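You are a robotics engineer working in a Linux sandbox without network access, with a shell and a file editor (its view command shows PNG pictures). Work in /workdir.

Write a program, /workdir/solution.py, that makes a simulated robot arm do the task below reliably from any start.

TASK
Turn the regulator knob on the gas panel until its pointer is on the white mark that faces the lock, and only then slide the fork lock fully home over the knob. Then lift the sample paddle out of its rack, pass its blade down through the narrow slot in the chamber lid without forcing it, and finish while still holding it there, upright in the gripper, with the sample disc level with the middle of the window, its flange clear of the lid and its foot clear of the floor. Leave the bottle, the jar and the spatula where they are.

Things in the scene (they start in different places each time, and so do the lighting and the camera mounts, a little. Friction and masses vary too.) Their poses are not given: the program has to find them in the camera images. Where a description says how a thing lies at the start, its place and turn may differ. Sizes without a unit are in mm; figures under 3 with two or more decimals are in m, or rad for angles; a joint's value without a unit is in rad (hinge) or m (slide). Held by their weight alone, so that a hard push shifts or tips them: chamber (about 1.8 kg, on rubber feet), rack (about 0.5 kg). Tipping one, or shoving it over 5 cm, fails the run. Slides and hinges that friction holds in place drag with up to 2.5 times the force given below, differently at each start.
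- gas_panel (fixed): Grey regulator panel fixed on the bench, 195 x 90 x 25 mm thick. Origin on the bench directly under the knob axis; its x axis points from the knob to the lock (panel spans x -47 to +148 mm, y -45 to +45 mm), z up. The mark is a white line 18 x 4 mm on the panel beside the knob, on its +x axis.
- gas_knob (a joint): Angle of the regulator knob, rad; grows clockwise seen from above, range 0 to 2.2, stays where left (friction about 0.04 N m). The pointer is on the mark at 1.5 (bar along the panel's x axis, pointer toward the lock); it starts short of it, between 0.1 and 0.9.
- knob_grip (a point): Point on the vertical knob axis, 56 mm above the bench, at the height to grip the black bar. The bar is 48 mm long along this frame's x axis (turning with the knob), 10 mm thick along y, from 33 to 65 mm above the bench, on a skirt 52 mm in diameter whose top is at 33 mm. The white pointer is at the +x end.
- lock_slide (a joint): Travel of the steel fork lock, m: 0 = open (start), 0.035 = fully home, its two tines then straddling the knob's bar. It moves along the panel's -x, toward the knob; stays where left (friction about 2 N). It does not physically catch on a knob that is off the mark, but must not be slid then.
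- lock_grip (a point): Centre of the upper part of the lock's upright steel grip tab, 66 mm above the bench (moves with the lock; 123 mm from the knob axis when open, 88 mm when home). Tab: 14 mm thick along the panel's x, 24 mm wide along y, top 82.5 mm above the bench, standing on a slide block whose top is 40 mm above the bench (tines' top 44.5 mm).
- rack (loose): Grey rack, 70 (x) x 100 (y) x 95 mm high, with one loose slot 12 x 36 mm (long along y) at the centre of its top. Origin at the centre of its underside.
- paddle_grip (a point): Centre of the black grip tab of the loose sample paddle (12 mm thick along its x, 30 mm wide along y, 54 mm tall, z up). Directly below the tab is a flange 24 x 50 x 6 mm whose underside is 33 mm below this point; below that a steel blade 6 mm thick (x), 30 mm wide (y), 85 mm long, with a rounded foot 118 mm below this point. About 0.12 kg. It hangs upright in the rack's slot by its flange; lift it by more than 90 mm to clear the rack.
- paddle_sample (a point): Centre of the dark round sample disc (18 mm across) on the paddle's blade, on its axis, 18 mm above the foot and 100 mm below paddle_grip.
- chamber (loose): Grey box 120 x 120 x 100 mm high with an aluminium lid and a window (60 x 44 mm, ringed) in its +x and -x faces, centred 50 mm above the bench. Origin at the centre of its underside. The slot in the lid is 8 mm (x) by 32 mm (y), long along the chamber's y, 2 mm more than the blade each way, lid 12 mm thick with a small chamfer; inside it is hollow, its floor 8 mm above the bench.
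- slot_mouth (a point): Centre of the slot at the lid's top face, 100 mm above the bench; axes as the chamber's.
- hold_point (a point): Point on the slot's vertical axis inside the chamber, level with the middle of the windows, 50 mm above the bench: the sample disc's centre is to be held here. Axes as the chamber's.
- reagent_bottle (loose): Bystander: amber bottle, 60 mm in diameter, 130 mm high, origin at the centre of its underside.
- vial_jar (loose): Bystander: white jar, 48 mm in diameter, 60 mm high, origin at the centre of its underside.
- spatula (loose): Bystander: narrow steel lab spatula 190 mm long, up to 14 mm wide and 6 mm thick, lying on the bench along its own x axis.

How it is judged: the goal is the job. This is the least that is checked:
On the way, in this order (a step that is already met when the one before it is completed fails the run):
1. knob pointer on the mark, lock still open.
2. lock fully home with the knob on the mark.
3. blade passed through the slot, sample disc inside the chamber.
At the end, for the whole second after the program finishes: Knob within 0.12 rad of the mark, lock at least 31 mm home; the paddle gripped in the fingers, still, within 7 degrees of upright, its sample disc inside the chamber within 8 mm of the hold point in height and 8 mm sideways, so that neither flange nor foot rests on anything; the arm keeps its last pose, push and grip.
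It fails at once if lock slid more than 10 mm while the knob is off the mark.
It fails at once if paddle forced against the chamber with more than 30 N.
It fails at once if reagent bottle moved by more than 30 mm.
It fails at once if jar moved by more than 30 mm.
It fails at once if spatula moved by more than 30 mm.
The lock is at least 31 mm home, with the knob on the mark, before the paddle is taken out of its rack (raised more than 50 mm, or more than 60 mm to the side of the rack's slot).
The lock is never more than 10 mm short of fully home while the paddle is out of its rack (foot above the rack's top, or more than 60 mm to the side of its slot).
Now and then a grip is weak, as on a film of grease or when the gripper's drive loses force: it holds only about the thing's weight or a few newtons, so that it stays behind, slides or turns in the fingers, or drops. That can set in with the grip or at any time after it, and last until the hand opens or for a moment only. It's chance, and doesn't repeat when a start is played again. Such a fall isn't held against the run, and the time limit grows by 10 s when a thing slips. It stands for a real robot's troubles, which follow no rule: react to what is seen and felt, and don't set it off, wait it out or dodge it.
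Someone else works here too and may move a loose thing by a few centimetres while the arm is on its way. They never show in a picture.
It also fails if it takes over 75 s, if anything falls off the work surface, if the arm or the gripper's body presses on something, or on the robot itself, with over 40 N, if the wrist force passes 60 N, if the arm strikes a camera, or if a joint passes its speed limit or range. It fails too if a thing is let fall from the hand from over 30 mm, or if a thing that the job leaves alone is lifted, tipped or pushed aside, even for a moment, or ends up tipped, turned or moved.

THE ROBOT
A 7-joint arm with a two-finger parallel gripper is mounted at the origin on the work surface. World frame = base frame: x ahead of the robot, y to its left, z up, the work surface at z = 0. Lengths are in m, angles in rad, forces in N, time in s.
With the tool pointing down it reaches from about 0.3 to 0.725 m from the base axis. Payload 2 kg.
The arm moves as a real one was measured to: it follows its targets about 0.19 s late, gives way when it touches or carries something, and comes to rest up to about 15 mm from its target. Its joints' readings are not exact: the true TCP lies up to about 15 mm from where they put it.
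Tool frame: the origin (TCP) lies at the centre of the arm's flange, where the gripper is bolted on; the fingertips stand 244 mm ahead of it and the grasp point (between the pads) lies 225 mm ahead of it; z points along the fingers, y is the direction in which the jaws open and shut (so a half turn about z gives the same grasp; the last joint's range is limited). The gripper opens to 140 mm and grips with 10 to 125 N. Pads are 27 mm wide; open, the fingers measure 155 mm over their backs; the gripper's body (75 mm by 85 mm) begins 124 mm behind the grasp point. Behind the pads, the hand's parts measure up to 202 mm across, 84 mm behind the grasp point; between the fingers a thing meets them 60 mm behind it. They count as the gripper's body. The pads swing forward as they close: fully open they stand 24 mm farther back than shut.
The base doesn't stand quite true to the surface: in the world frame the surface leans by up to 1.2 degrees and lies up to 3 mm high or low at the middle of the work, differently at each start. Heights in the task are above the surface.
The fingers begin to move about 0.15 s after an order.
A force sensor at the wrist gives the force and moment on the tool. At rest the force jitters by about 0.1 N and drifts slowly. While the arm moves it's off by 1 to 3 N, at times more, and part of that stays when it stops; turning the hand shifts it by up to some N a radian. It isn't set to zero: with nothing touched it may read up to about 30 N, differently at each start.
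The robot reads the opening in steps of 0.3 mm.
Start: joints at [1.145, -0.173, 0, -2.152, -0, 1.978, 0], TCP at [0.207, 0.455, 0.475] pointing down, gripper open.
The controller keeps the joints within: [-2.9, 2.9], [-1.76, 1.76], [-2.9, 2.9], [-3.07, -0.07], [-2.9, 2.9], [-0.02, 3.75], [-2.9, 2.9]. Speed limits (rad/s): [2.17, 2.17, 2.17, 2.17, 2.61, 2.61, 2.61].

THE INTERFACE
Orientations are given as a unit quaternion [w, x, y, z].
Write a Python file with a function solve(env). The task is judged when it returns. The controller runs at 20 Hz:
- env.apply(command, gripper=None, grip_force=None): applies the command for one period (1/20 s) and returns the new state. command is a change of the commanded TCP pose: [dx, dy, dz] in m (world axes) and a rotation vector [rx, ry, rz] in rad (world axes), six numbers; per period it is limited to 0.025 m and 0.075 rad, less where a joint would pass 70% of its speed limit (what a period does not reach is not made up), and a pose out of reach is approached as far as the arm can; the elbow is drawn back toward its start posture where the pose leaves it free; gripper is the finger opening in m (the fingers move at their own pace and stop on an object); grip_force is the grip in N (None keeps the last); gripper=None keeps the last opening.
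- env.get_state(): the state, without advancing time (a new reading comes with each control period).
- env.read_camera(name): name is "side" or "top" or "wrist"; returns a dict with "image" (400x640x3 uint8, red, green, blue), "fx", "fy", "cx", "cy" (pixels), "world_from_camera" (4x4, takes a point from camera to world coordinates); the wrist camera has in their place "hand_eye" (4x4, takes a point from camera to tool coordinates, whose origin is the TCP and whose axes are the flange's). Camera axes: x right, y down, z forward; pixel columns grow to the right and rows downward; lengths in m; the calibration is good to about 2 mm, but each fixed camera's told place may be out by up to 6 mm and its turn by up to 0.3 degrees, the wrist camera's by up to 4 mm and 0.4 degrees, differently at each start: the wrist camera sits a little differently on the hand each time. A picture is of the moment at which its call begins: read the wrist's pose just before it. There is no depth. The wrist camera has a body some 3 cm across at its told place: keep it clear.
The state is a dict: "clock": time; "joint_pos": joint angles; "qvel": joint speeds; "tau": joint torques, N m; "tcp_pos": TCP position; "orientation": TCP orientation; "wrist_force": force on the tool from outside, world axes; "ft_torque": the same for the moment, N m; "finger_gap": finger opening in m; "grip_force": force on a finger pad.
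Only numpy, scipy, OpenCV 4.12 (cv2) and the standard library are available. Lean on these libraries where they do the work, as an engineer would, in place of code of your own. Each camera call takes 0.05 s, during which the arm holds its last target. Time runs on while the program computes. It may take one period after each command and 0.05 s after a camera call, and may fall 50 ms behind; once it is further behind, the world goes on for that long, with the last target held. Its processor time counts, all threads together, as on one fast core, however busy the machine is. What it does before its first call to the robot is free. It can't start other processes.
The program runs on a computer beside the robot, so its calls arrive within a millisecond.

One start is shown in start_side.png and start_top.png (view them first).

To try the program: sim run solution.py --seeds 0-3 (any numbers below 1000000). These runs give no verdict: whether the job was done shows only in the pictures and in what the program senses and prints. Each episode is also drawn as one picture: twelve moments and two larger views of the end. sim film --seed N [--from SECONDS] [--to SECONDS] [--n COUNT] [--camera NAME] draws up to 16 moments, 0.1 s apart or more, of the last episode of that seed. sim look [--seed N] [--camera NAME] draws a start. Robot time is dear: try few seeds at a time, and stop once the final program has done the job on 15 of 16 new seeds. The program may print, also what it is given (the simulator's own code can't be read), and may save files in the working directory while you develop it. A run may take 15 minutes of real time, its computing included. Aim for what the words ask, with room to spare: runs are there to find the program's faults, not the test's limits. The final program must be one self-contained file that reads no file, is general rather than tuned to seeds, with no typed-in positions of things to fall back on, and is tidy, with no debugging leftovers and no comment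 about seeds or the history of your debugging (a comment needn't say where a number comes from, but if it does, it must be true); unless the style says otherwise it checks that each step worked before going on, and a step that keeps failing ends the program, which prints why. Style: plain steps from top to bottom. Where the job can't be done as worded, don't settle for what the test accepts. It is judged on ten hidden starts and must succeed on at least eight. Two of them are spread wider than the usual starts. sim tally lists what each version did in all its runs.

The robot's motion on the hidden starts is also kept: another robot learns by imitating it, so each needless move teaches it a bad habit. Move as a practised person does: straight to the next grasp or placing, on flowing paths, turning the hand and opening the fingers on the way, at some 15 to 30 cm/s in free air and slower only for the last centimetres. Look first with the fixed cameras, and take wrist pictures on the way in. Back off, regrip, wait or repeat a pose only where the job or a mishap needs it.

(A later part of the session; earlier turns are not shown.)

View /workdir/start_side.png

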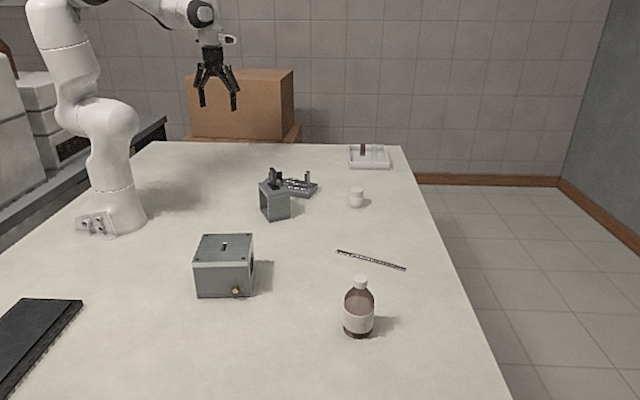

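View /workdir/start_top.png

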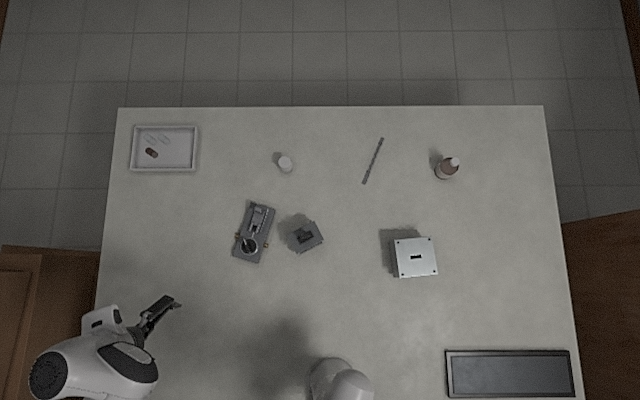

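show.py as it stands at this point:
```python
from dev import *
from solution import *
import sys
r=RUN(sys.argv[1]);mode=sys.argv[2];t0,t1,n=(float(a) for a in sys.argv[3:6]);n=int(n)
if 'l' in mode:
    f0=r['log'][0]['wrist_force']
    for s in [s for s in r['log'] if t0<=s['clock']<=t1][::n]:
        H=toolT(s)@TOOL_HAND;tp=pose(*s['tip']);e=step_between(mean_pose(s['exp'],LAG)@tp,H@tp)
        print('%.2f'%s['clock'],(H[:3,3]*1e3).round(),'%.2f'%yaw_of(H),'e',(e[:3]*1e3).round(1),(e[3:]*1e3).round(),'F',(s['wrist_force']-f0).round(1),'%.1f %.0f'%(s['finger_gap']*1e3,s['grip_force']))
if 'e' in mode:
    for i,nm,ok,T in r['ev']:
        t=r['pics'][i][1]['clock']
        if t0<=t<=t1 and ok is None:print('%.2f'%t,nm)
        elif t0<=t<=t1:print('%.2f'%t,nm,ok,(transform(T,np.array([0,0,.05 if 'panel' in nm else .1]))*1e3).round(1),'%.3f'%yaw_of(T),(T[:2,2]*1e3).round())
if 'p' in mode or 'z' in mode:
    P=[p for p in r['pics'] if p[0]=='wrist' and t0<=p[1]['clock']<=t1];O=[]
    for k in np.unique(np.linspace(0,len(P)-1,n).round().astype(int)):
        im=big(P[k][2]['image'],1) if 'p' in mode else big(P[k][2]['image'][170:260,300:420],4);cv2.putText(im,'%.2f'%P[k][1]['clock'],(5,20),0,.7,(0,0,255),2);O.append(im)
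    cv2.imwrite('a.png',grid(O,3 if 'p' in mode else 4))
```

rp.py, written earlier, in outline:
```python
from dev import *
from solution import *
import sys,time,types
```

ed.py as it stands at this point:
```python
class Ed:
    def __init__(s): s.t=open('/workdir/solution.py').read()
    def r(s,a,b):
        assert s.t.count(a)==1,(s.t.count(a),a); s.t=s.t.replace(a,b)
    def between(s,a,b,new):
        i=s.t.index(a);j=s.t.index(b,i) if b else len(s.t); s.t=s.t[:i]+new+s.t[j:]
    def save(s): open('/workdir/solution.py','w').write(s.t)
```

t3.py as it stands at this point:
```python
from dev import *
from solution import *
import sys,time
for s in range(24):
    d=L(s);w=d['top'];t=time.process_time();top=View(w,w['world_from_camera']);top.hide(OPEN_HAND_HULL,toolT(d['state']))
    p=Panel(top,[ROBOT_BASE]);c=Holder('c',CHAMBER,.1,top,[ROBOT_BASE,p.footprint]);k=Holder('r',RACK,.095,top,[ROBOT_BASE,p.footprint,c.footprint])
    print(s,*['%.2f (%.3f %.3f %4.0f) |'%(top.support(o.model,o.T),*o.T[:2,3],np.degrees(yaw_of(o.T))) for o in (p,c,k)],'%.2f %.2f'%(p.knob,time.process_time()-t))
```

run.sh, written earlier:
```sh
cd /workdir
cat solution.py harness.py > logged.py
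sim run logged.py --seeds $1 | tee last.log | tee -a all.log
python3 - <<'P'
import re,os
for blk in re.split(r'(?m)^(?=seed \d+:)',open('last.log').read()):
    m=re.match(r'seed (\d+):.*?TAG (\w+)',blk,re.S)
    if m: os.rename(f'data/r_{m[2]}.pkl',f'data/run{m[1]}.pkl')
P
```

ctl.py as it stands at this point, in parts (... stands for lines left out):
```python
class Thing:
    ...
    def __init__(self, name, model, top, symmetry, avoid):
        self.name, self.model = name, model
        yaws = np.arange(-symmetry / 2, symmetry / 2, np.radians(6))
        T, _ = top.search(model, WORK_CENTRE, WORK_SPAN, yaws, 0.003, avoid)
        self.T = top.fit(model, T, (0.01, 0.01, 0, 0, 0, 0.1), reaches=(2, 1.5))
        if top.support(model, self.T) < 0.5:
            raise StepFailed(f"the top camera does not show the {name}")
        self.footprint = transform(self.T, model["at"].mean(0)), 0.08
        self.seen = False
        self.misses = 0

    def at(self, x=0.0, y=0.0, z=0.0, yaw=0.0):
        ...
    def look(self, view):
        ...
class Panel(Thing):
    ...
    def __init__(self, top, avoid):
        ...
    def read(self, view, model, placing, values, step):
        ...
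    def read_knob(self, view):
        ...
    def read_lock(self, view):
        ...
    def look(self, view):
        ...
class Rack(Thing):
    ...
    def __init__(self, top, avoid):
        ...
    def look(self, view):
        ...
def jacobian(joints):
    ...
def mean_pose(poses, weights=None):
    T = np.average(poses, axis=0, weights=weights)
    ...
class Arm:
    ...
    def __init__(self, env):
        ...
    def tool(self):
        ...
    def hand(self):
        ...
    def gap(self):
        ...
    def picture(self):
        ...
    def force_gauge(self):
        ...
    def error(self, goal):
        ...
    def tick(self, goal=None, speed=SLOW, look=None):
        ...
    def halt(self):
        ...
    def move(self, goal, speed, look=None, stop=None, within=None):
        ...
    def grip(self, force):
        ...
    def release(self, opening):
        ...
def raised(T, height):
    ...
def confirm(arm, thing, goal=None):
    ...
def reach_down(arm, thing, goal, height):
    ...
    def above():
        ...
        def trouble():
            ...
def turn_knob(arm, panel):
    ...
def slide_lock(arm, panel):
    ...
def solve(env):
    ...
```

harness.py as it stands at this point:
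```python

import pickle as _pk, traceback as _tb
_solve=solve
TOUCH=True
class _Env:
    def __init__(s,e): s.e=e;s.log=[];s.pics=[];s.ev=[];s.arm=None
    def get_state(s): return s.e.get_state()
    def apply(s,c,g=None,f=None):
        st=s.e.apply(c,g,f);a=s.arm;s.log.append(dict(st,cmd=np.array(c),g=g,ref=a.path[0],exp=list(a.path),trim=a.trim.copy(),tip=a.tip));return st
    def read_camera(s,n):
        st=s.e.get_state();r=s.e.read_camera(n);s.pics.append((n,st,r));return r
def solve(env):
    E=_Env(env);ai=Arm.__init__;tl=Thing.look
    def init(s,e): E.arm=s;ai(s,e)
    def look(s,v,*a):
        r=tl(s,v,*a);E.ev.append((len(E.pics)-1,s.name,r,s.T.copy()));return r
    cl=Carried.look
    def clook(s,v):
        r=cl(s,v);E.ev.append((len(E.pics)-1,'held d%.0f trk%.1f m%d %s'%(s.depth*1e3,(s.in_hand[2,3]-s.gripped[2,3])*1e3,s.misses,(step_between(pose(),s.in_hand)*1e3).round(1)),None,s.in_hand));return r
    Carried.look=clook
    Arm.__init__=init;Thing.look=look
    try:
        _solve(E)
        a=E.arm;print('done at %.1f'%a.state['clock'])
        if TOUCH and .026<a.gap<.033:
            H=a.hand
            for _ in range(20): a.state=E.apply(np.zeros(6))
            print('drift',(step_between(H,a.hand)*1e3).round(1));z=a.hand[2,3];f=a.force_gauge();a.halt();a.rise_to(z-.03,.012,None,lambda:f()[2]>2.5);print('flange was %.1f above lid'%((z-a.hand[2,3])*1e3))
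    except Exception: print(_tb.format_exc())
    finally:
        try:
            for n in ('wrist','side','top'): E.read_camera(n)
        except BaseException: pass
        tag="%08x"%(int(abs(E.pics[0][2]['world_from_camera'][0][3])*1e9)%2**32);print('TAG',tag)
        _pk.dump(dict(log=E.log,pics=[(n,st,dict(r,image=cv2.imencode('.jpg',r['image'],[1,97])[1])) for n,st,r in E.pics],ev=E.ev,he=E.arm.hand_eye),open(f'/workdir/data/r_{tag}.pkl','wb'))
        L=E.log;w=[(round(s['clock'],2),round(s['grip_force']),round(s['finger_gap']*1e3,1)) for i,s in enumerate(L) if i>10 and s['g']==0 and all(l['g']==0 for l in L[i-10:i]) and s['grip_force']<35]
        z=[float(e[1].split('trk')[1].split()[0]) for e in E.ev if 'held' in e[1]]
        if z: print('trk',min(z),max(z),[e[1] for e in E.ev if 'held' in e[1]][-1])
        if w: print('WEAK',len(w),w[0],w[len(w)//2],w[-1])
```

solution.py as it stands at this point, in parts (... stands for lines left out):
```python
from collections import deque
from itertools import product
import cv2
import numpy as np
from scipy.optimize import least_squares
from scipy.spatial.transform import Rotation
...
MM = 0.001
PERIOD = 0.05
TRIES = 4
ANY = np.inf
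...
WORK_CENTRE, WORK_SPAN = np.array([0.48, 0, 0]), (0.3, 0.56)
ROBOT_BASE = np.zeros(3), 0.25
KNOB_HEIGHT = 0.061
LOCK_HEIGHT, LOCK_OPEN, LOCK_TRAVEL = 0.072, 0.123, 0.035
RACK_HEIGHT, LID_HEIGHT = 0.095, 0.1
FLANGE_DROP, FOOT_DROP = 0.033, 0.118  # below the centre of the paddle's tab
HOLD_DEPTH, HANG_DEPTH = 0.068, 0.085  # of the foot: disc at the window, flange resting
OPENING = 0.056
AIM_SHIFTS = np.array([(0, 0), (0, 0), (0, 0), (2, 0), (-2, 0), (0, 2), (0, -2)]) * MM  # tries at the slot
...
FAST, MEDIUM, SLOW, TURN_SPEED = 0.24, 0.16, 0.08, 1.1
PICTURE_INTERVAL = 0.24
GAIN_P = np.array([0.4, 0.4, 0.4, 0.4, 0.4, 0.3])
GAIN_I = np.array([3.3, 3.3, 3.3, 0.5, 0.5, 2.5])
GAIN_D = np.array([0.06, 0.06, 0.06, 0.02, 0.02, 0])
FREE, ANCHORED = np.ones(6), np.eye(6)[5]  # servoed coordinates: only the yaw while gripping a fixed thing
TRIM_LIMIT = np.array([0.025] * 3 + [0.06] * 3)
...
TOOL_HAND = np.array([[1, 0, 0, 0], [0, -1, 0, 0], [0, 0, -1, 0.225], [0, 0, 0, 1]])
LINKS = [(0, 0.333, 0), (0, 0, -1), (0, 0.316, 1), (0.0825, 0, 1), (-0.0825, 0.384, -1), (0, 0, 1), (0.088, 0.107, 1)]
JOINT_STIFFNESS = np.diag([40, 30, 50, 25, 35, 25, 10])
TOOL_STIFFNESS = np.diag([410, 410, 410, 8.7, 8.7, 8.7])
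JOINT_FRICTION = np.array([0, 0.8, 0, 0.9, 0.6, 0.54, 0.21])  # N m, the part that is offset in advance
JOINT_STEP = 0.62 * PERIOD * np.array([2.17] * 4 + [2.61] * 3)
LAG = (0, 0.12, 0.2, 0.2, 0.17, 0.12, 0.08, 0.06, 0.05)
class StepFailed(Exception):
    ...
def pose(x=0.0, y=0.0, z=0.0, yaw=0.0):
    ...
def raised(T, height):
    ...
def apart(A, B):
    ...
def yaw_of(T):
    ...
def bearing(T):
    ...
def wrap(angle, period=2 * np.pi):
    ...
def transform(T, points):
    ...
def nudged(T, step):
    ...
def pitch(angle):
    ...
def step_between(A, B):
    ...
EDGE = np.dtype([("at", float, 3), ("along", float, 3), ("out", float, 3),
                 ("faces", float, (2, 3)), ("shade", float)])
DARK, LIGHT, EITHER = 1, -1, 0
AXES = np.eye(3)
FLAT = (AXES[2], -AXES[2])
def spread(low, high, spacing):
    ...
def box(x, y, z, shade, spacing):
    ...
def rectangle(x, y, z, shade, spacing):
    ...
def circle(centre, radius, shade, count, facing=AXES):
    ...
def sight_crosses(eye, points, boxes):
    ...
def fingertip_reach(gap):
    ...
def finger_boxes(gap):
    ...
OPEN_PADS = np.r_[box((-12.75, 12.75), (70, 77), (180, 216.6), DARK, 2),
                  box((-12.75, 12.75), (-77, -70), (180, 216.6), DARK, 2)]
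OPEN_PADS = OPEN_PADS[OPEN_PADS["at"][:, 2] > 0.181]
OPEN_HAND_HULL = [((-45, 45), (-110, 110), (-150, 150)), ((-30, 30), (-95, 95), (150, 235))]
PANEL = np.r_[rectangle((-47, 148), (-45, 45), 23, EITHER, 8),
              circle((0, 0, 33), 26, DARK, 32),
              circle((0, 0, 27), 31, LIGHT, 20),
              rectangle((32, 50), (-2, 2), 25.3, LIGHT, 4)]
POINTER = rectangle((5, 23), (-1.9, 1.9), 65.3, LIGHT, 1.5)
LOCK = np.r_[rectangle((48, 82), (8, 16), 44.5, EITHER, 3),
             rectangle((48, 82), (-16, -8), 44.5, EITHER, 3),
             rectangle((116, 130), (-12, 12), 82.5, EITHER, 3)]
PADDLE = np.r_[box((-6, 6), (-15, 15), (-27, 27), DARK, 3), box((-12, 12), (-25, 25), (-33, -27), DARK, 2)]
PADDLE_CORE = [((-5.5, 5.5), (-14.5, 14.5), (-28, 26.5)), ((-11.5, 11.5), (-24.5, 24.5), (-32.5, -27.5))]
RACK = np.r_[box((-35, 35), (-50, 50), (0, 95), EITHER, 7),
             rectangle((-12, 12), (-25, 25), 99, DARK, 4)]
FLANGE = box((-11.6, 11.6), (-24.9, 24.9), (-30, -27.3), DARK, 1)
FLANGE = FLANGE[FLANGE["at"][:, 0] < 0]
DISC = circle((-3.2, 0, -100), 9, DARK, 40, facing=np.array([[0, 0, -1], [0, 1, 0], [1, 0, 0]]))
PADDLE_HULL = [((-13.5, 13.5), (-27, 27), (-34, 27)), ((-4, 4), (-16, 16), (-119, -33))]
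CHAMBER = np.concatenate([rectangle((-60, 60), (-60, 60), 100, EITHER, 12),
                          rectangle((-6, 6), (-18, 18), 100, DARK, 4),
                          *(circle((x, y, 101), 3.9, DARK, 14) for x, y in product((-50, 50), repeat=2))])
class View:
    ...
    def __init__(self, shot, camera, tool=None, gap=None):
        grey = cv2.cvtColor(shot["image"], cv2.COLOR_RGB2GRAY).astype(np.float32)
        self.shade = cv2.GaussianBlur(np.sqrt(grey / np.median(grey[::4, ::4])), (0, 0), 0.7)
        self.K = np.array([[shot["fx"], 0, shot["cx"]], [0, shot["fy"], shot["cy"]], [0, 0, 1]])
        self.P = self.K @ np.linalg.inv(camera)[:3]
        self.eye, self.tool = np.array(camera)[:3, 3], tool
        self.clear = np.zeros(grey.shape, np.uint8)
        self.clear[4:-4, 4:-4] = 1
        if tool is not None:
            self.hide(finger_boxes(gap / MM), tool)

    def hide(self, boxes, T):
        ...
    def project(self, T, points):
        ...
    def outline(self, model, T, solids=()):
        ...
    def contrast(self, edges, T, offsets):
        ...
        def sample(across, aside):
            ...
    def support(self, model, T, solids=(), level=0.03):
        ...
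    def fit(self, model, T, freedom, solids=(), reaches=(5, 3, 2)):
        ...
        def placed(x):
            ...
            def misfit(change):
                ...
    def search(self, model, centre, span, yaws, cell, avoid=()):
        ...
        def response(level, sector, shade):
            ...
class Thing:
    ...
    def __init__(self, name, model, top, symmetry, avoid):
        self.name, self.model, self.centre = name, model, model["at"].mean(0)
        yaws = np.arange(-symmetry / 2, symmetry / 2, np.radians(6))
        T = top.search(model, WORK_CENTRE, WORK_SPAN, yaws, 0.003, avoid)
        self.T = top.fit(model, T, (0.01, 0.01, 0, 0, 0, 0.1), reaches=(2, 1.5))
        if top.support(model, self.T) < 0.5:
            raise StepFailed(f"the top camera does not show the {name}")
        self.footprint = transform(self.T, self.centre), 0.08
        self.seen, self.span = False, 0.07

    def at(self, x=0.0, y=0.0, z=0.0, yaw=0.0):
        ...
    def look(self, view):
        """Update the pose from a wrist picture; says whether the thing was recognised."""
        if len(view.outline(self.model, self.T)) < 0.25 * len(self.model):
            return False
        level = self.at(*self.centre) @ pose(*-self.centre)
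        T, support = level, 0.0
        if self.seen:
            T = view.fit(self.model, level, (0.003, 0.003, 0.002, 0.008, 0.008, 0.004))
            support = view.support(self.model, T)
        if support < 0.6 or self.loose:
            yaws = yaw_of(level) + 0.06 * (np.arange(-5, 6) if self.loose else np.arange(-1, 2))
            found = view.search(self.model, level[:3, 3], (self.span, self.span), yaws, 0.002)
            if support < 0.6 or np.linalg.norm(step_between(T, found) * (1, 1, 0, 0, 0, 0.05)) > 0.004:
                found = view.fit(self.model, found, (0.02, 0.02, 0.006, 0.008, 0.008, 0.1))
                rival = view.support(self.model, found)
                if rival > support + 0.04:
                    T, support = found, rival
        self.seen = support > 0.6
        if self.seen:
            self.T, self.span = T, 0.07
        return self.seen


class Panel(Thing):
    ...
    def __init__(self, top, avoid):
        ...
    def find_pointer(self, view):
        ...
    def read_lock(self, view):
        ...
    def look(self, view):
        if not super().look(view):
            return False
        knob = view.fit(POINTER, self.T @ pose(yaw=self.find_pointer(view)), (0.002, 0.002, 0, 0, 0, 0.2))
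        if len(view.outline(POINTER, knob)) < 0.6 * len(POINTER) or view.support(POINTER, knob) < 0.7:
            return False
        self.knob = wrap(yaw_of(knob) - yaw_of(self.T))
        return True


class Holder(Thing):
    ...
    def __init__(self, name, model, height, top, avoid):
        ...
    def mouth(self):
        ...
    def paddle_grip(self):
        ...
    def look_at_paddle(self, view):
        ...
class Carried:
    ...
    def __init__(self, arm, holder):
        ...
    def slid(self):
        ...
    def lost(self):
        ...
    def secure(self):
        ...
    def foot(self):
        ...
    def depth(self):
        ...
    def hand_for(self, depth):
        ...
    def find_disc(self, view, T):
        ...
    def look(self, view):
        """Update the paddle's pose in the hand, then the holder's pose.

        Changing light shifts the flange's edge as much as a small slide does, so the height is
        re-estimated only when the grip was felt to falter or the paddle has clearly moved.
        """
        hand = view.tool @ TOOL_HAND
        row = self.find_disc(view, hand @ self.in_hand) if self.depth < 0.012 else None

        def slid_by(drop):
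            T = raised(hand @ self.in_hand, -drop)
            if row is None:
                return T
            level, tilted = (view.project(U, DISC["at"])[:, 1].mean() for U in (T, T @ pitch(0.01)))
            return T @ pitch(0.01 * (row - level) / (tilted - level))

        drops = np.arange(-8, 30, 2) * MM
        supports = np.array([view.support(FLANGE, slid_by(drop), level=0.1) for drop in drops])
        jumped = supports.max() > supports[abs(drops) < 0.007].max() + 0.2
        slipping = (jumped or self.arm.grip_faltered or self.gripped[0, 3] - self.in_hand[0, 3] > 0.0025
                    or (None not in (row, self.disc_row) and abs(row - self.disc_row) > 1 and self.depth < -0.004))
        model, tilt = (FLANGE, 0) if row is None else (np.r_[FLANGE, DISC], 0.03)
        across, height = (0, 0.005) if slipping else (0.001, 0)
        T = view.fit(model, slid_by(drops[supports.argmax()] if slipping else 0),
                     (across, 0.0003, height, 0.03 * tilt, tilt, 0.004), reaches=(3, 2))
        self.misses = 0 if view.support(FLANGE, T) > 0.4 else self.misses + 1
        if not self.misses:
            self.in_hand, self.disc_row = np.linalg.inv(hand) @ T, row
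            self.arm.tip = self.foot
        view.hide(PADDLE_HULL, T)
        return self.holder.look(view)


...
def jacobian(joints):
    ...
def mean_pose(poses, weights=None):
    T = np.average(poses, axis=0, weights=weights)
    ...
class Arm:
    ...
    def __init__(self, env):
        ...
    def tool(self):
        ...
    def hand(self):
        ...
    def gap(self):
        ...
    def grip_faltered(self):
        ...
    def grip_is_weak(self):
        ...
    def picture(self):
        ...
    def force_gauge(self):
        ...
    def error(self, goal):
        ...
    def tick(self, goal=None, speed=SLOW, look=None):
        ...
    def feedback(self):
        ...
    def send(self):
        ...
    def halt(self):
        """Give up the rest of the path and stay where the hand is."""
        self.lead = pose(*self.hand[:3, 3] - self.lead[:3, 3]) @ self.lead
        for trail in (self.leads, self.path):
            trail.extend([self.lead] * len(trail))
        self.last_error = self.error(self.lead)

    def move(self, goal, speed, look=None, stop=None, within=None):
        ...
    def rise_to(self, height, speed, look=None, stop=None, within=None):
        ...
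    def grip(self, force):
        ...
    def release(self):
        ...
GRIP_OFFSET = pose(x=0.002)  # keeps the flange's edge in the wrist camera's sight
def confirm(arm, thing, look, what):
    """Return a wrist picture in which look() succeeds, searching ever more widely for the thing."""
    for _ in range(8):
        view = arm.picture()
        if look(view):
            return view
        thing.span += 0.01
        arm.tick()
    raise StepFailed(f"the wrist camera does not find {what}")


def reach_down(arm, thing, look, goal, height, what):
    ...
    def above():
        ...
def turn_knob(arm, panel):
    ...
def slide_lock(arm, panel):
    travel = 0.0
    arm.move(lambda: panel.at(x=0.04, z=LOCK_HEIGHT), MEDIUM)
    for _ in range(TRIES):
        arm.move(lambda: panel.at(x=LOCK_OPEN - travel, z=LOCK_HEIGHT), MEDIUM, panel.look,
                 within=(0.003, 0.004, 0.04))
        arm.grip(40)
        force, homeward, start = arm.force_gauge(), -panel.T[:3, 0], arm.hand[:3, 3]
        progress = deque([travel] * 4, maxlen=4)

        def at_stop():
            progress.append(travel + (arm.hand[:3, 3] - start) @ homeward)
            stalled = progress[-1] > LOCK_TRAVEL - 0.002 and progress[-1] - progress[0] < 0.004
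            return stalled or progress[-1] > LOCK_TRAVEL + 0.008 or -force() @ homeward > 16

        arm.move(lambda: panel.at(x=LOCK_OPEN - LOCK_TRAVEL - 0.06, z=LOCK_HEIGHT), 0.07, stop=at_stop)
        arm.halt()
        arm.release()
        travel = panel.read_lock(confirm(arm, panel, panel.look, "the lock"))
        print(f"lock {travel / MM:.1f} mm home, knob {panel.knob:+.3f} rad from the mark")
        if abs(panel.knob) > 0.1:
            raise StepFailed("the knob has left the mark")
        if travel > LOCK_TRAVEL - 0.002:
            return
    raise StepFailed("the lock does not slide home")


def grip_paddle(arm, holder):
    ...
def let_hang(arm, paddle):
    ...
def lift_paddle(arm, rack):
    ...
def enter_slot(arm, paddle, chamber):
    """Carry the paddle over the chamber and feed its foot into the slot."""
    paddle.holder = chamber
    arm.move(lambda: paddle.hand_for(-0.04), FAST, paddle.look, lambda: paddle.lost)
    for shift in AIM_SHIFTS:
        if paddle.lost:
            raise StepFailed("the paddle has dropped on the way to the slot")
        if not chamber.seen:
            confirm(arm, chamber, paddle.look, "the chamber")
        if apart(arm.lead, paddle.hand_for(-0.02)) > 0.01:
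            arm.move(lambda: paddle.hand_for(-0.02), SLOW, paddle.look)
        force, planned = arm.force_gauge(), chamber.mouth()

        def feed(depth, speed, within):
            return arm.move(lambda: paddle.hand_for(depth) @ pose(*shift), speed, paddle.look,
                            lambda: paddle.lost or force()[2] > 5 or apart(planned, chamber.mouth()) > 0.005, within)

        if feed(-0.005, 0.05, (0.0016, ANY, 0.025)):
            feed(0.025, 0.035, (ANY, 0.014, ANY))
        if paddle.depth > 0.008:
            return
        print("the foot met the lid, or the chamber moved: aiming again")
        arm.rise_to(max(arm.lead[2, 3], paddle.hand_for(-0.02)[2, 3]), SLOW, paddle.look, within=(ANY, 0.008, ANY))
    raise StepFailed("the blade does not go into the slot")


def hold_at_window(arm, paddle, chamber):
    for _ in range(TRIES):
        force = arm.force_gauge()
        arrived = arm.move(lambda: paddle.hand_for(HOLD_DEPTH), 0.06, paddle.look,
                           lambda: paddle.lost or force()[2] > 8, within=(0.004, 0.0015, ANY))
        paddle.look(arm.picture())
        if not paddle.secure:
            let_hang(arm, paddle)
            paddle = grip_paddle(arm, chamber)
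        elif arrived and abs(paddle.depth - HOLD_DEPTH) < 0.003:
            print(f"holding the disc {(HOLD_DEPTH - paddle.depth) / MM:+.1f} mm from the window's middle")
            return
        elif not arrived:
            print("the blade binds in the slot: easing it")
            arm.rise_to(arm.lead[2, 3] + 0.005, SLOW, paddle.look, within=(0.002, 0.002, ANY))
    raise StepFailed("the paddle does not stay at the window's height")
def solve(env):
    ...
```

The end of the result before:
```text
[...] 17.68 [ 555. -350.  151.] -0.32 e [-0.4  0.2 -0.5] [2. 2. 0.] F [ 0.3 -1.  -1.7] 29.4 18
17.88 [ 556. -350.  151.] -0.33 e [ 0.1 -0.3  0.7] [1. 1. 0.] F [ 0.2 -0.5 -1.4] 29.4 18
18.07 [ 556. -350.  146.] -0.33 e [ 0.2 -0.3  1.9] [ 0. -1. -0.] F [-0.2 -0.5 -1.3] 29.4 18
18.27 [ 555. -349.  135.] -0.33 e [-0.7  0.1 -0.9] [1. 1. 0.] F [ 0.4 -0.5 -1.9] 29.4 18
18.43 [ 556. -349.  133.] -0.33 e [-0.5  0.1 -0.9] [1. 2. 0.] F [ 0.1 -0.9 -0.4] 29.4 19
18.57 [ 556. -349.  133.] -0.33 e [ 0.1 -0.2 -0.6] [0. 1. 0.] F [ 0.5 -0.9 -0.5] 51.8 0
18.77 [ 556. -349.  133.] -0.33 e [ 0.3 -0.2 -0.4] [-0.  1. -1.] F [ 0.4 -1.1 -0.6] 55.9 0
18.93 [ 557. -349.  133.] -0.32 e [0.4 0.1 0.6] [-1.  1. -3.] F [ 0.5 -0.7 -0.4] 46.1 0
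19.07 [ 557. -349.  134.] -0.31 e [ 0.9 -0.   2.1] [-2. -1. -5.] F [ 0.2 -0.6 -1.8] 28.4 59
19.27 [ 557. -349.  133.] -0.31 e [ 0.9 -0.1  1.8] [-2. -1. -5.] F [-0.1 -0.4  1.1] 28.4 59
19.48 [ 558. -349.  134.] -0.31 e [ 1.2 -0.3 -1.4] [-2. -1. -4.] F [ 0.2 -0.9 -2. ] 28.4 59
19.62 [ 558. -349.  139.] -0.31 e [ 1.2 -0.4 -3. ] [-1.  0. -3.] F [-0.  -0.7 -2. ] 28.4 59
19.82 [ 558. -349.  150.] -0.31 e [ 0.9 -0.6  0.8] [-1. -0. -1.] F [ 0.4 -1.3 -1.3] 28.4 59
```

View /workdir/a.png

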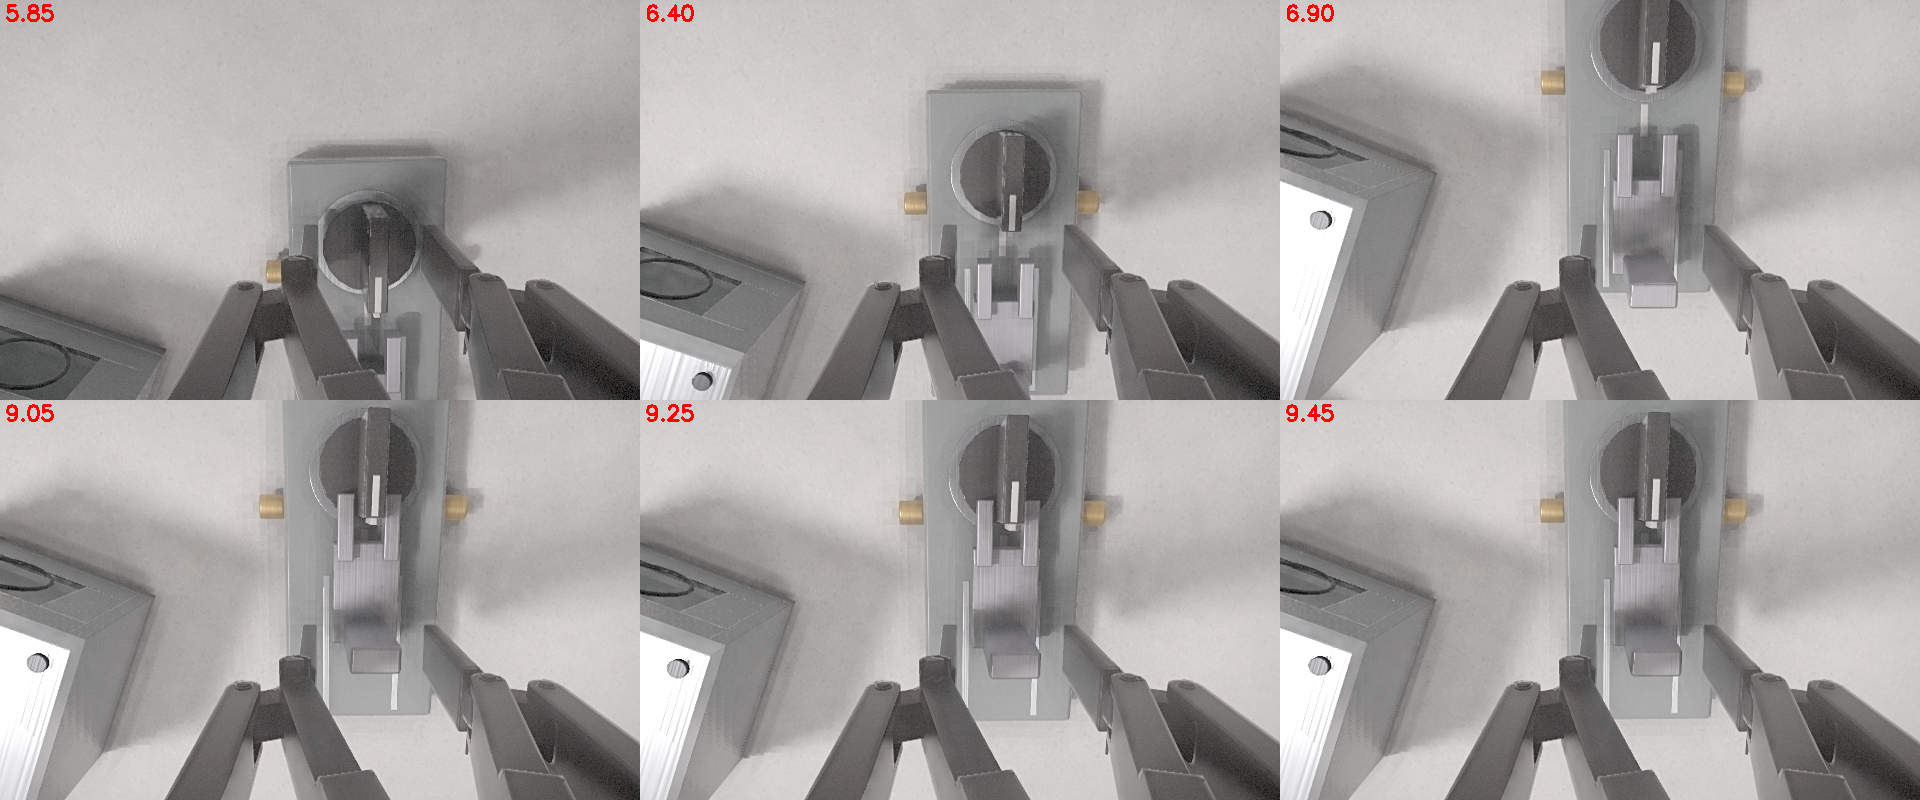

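```bash
cd /workdir; export OMP_NUM_THREADS=1 OPENBLAS_NUM_THREADS=1; python3 show.py 16 e 13 16 3 | grep -v held; python3 show.py 16 p 13.9 15.3 6
cat > t5.py <<'E'
from rp import *
from multiprocessing import Pool
def f(sd):
    r=RUN(sd);M={'gas panel':PANEL,'rack':RACK,'chamber':CHAMBER};o={k:[] for k in M};last={};J=[];rng=np.random.default_rng(0)
    for i,nm,ok,T in r['ev']:
        if nm not in M:continue
        _,s,w=r['pics'][i]
        if not ok: continue
        if nm in last and apart(T,last[nm])>.004:J.append((nm,round(s['clock'],1),round(apart(T,last[nm])*1e3)))
        last[nm]=T;v=View(w,toolT(s)@r['he'],toolT(s),s['finger_gap']);m=M[nm]
        if .026<s['finger_gap']<.033:v.hide(PADDLE_HULL,v.tool@TOOL_HAND@pose(x=-.001))
        a=rng.uniform(0,6.3);B=v.fit(m,pose(.02*np.cos(a),.02*np.sin(a))@T,(.003,.003,.002,.008,.008,.004))
        o[nm].append((v.support(m,T),v.support(m,B)))
    return '%d '%sd+' | '.join('%s true min %.2f med %.2f false max %.2f'%(k[:4],np.min(a,0)[0],np.median(a,0)[0],np.max(a,0)[1]) for k,a in o.items() if a)+str(J)
with Pool(4) as p: print('\n'.join(p.map(f,[2,3,6,7,8,9,10,11,12,13,14,15,16,17,18])))
E
python3 t5.py
```

View /workdir/a.png

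```text
13.12 chamber False [ 546.9 -267.6  100. ] 0.320 [0. 0.]
13.38 chamber True [ 559.7 -271.7  111.5] 0.308 [-1.  1.]
13.62 chamber True [ 558.6 -271.8  113.1] 0.310 [-1.  6.]
13.88 chamber True [ 557.5 -272.2  114.4] 0.312 [-4.  7.]
14.12 chamber True [ 556.7 -273.2  114.1] 0.313 [-1.  4.]
14.38 chamber True [ 575.3 -278.4  112.9] 0.314 [-2.  1.]
14.62 chamber True [ 574.9 -278.2  111.6] 0.314 [-0.  1.]
14.88 chamber True [ 574.8 -279.   112.1] 0.314 [-2.  0.]
15.12 chamber True [ 575.  -278.6  111.5] 0.314 [-0.  1.]
15.38 chamber True [ 574.8 -278.6  111.4] 0.314 [-1.  1.]
15.62 chamber True [ 574.6 -278.3  111.2] 0.314 [-2.  1.]
15.88 chamber True [ 574.6 -278.1  110.8] 0.315 [-2.  1.]
2 gas  true min 0.63 med 0.74 false max 0.38 | rack true min 0.64 med 0.79 false max 0.48 | cham true min 0.80 med 0.88 false max 0.19[]
3 gas  true min 0.68 med 0.74 false max 0.35 | rack true min 0.63 med 0.73 false max 0.27 | cham true min 0.70 med 0.86 false max 0.27[('chamber', 14.3, 24)]
6 gas  true min 0.61 med 0.80 false max 0.30 | rack true min 0.68 med 0.70 false max 0.45 | cham true min 0.85 med 0.89 false max 0.17[]
7 gas  true min 0.66 med 0.74 false max 0.45 | rack true min 0.60 med 0.72 false max 0.40 | cham true min 0.82 med 0.86 false max 0.21[]
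8 gas  true min 0.72 med 0.81 false max 0.40 | rack true min 0.61 med 0.70 false max 0.37 | cham true min 0.83 med 0.88 false max 0.37[('rack', 11.1, 5)]
9 gas  true min 0.61 med 0.68 false max 0.42 | rack true min 0.62 med 0.64 false max 0.40 | cham true min 0.63 med 0.87 false max 0.26[]
10 gas  true min 0.65 med 0.79 false max 0.36 | rack true min 0.60 med 0.64 false max 0.34 | cham true min 0.63 med 0.91 false max 0.26[('chamber', 14.0, 7)]
11 gas  true min 0.62 med 0.72 false max 0.29 | rack true min 0.60 med 0.68 false max 0.38 | cham true min 0.75 med 0.88 false max 0.19[]
12 gas  true min 0.61 med 0.73 false max 0.41 | rack true min 0.60 med 0.78 false max 0.57 | cham true min 0.94 med 0.96 false max 0.36[]
13 gas  true min 0.61 med 0.72 false max 0.45 | rack true min 0.73 med 0.79 false max 0.32 | cham true min 0.83 med 0.87 false max 0.25[('gas panel', 1.3, 8)]
14 gas  true min 0.64 med 0.71 false max 0.35[]
15 gas  true min 0.65 med 0.74 false max 0.39 | rack true min 0.61 med 0.74 false max 0.44 | cham true min 0.73 med 0.88 false max 0.23[('gas panel', 2.0, 5)]
16 gas  true min 0.60 med 0.71 false max 0.36 | rack true min 0.62 med 0.67 false max 0.47 | cham true min 0.80 med 0.87 false max 0.22[('chamber', 14.4, 19)]
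17 gas  true min 0.65 med 0.75 false max 0.39 | rack true min 0.62 med 0.81 false max 0.42 | cham true min 0.85 med 0.91 false max 0.26[]
18 gas  true min 0.65 med 0.68 false max 0.39 | rack true min 0.64 med 0.70 false max 0.43 | cham true min 0.85 med 0.88 false max 0.23[]
```

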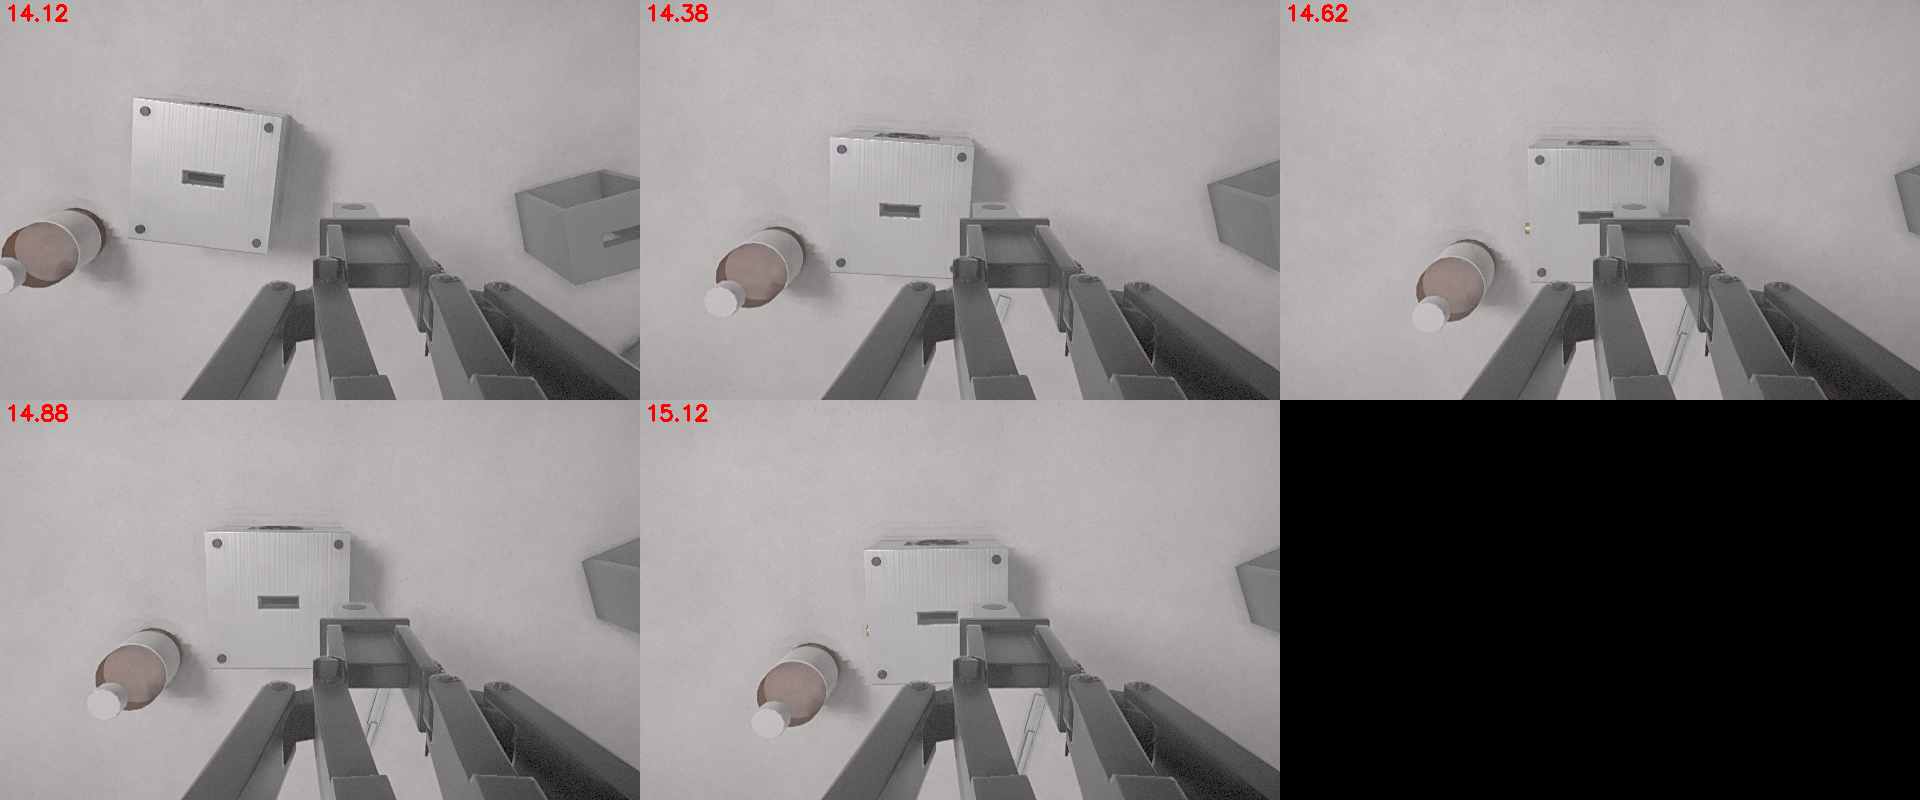

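```bash
cd /workdir; export OMP_NUM_THREADS=1 OPENBLAS_NUM_THREADS=1; python3 - <<'E'
from ed import Ed
e=Ed()
e.r('''        self.shade = cv2.GaussianBlur(np.sqrt(grey / np.median(grey[::4, ::4])), (0, 0), 0.7)
''','''        self.shade = cv2.GaussianBlur(np.sqrt(grey), (0, 0), 0.7)
        self.shade *= 0.68 / np.ptp(np.percentile(self.shade[::4, ::4], (1, 50)))
''')
e.r("self.seen, self.span = False, 0.07","self.seen = False\n        self.leeway = 0  # widens the search and lowers the bar while the thing is not found")
e.r("            found = view.search(self.model, level[:3, 3], (self.span, self.span), yaws","            found = view.search(self.model, level[:3, 3], [0.07 + 0.01 * self.leeway] * 2, yaws")
e.r("                if rival > support + 0.04:","                if rival > max(support + 0.04, 0.57 - 0.015 * self.leeway):")
e.r("self.seen = support > 0.6","self.seen = support > (0.48 if self.loose else 0.4)")
e.r("self.T, self.span = T, 0.07","self.T, self.leeway = T, 0");e.r("thing.span += 0.01","thing.leeway += 1")
e.r("view.support(POINTER, knob) < 0.7","view.support(POINTER, knob) < 0.6")
e.r('''        """Give up the rest of the path and stay where the hand is."""
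        self.lead = pose(*self.hand[:3, 3] - self.lead[:3, 3]) @ self.lead
''','''        """Give up the rest of the path, and stop pressing down or pushing on a fixed thing."""
        self.lead = self.path[0].copy()
        yielding = slice(0 if self.servo is ANCHORED else 2, 3)
        self.lead[yielding, 3] = self.hand[yielding, 3]
''')
e.between("        progress = deque","        arm.move(lambda: panel.at(x=LOCK_OPEN - LOCK_TRAVEL",'''
        def at_stop():
            return travel + (arm.hand[:3, 3] - start) @ homeward > LOCK_TRAVEL + MM or -force() @ homeward > 14

        # The arm gives way, so it has to aim well beyond the stop.
''')
e.between("    for shift in AIM_SHIFTS:","def solve",'''    for shift in AIM_SHIFTS:
        if not (chamber.seen or paddle.lost):
            confirm(arm, chamber, paddle.look, "the chamber")
        force = arm.force_gauge()

        def blocked():
            return paddle.lost or force()[2] > 5

        if arm.move(lambda: paddle.hand_for(-0.006) @ pose(*shift), 0.05, paddle.look, blocked, (0.0016, ANY, 0.025)):
            planned = chamber.mouth()
            arm.move(lambda: paddle.hand_for(0.025) @ pose(*shift), 0.035, paddle.look,
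                     lambda: blocked() or apart(planned, chamber.mouth()) > 0.005, (ANY, 0.014, ANY))
        if paddle.lost or paddle.depth > 0.008:
            return
        print("the foot met the lid, or the chamber moved: aiming again")
        arm.rise_to(paddle.hand_for(-0.02)[2, 3], SLOW, paddle.look, within=(ANY, 0.008, ANY))
    raise StepFailed("the blade does not go into the slot")


def hold_at_window(arm, paddle, chamber):
    """Lower the disc to the middle of the window; a poor grip is renewed with the flange on the lid."""
    for _ in range(TRIES):
        if not paddle.secure:
            let_hang(arm, paddle)
            paddle = grip_paddle(arm, chamber)
        force = arm.force_gauge()
        if not arm.move(lambda: paddle.hand_for(HOLD_DEPTH), 0.06, paddle.look,
                        lambda: paddle.lost or force()[2] > 8, (0.004, 0.0015, ANY)) and not paddle.lost:
            print("the blade binds in the slot: easing it")
            arm.rise_to(arm.lead[2, 3] + 0.005, SLOW, paddle.look, within=(0.002, 0.002, ANY))
        paddle.look(arm.picture())
        if paddle.secure and abs(paddle.depth - HOLD_DEPTH) < 0.003:
            print(f"holding the disc {(HOLD_DEPTH - paddle.depth) / MM:+.1f} mm from the window's middle")
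            return
    raise StepFailed("the paddle does not stay at the window's height")


''')
e.r("        hand = view.tool @ TOOL_HAND\n","        if self.lost:\n            return False\n        hand = view.tool @ TOOL_HAND\n")
e.save()
s=open('harness.py').read()
s=s.replace("        st=s.e.apply(c,g,f);","""        a=s.arm;H=a.hand
        if FAULTS and g==0 and a.state['grip_force']>15 and eval(FAULTS[0][0],globals(),dict(a=a,z=H[2,3],gap=a.gap,vz=(a.path[0]-a.path[2])[2,3],v=apart(a.path[0],a.path[4]),w=abs(a.state['qvel'][6]))): s.n,s.g=FAULTS.pop(0)[1:];print('FAULT at %.1f'%a.state['clock'])
        if getattr(s,'n',0)>0: s.n-=1;g=s.g
        st=s.e.apply(c,g,f);""").replace("TOUCH=True","TOUCH=True\nFAULTS=[]#F")
open('harness.py','w').write(s)
E
python3 t5.py; python3 t3.py | awk '{print $1,$2,$7,$12}' | tr '\n' ';'
F(){ sed -i "s|^FAULTS=.*|FAULTS=$1|" harness.py; }
G(){ bash run.sh $1 | grep -v -e drawn -e TAG -e printed | sed 's/(forces smoothed.*limit)//'; }
F '[("gap<.012 and w>.8",12,.03),(".02<gap<.025 and v>.01",8,.03),("gap>.026 and .135<z and vz>0",8,.032),("gap>.026 and z<.185 and z>.15 and vz<0",8,.032)]'; G 14
F '[("gap>.026 and z>.24 and v>.03",1,.0305)]'; G 19; F '[]'
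```

```text
2 gas  true min 0.59 med 0.71 false max 0.36 | rack true min 0.61 med 0.77 false max 0.46 | cham true min 0.78 med 0.86 false max 0.18[]
3 gas  true min 0.65 med 0.72 false max 0.35 | rack true min 0.58 med 0.68 false max 0.25 | cham true min 0.67 med 0.84 false max 0.26[('chamber', 14.3, 24)]
6 gas  true min 0.56 med 0.77 false max 0.27 | rack true min 0.64 med 0.67 false max 0.43 | cham true min 0.82 med 0.86 false max 0.15[]
7 gas  true min 0.64 med 0.72 false max 0.43 | rack true min 0.55 med 0.68 false max 0.38 | cham true min 0.79 med 0.84 false max 0.18[]
8 gas  true min 0.70 med 0.80 false max 0.39 | rack true min 0.60 med 0.69 false max 0.35 | cham true min 0.82 med 0.87 false max 0.36[('rack', 11.1, 5)]
9 gas  true min 0.61 med 0.70 false max 0.42 | rack true min 0.63 med 0.65 false max 0.40 | cham true min 0.64 med 0.88 false max 0.26[]
10 gas  true min 0.60 med 0.76 false max 0.32 | rack true min 0.57 med 0.60 false max 0.31 | cham true min 0.60 med 0.89 false max 0.23[('chamber', 14.0, 7)]
11 gas  true min 0.58 med 0.72 false max 0.30 | rack true min 0.61 med 0.69 false max 0.38 | cham true min 0.77 med 0.88 false max 0.19[]
12 gas  true min 0.60 med 0.71 false max 0.40 | rack true min 0.55 med 0.74 false max 0.54 | cham true min 0.91 med 0.94 false max 0.32[]
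13 gas  true min 0.58 med 0.71 false max 0.46 | rack true min 0.71 med 0.77 false max 0.32 | cham true min 0.81 med 0.86 false max 0.24[('gas panel', 1.3, 8)]
14 gas  true min 0.70 med 0.75 false max 0.37[]
15 gas  true min 0.65 med 0.77 false max 0.45 | rack true min 0.63 med 0.75 false max 0.44 | cham true min 0.74 med 0.88 false max 0.24[('gas panel', 2.0, 5)]
16 gas  true min 0.65 med 0.75 false max 0.41 | rack true min 0.67 med 0.71 false max 0.49 | cham true min 0.82 med 0.88 false max 0.25[('chamber', 14.4, 19)]
17 gas  true min 0.60 med 0.74 false max 0.38 | rack true min 0.60 med 0.80 false max 0.42 | cham true min 0.84 med 0.90 false max 0.25[]
18 gas  true min 0.62 med 0.67 false max 0.37 | rack true min 0.60 med 0.66 false max 0.41 | cham true min 0.82 med 0.86 false max 0.21[]
0 0.93 0.97 0.93;1 0.88 0.97 0.95;2 0.87 0.93 0.95;3 0.89 0.92 0.93;4 0.89 0.94 0.92;5 0.92 0.96 0.94;6 0.87 0.95 0.92;7 0.85 0.93 0.96;8 0.92 0.96 0.90;9 0.89 0.93 0.87;10 0.85 0.98 0.94;11 0.84 0.96 0.96;12 0.78 0.99 0.94;13 0.92 0.92 0.92;14 0.79 0.91 0.96;15 0.82 0.95 0.92;16 0.76 0.98 0.90;17 0.87 0.92 0.94;18 0.84 0.94 0.97;19 0.80 0.95 0.97;20 0.87 0.96 0.95;21 0.82 0.88 0.96;22 0.86 0.93 0.92;23 0.85 0.99 0.98;seed 14: ran (19.07 s, 0.42 s of it while the program computed)
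  peaks : {'wrist_N': 15.78, 'joint_speed': 0.43}
    FAULT at 4.0
    knob +0.015 rad from the mark
    FAULT at 7.6
    lock -0.5 mm home, knob +0.015 rad from the mark
    lock 35.0 mm home, knob +0.021 rad from the mark
    FAULT at 15.6
    poor grip (0 N, slid 0 mm): regripping at the chamber
    stopped: the wrist camera does not find the paddle in the chamber: it has dropped
    done at 17.6
    trk 0.0 0.0 held d-26 trk-0.0 m2 [-2.2 -0.2  0.2  0.  -0.  -0.5]
1 run
seed 19: ran (23.87 s, 0.38 s of it while the program computed)
  peaks : {'wrist_N': 12.12, 'joint_speed': 0.46}
    knob -0.008 rad from the mark
    lock 35.5 mm home, knob +0.005 rad from the mark
    FAULT at 15.7
    holding the disc -0.6 mm from the window's middle
    done at 19.8
    drift [ 0.5 -0.  -0.1 -1.9 -1.3  0.6]
    flange was 13.4 above lid
    trk 0.0 0.0 held d69 trk-0.0 m0 [ -2.6  -0.1   0.1   0.1 -23.1  -9.3]
1 run
```

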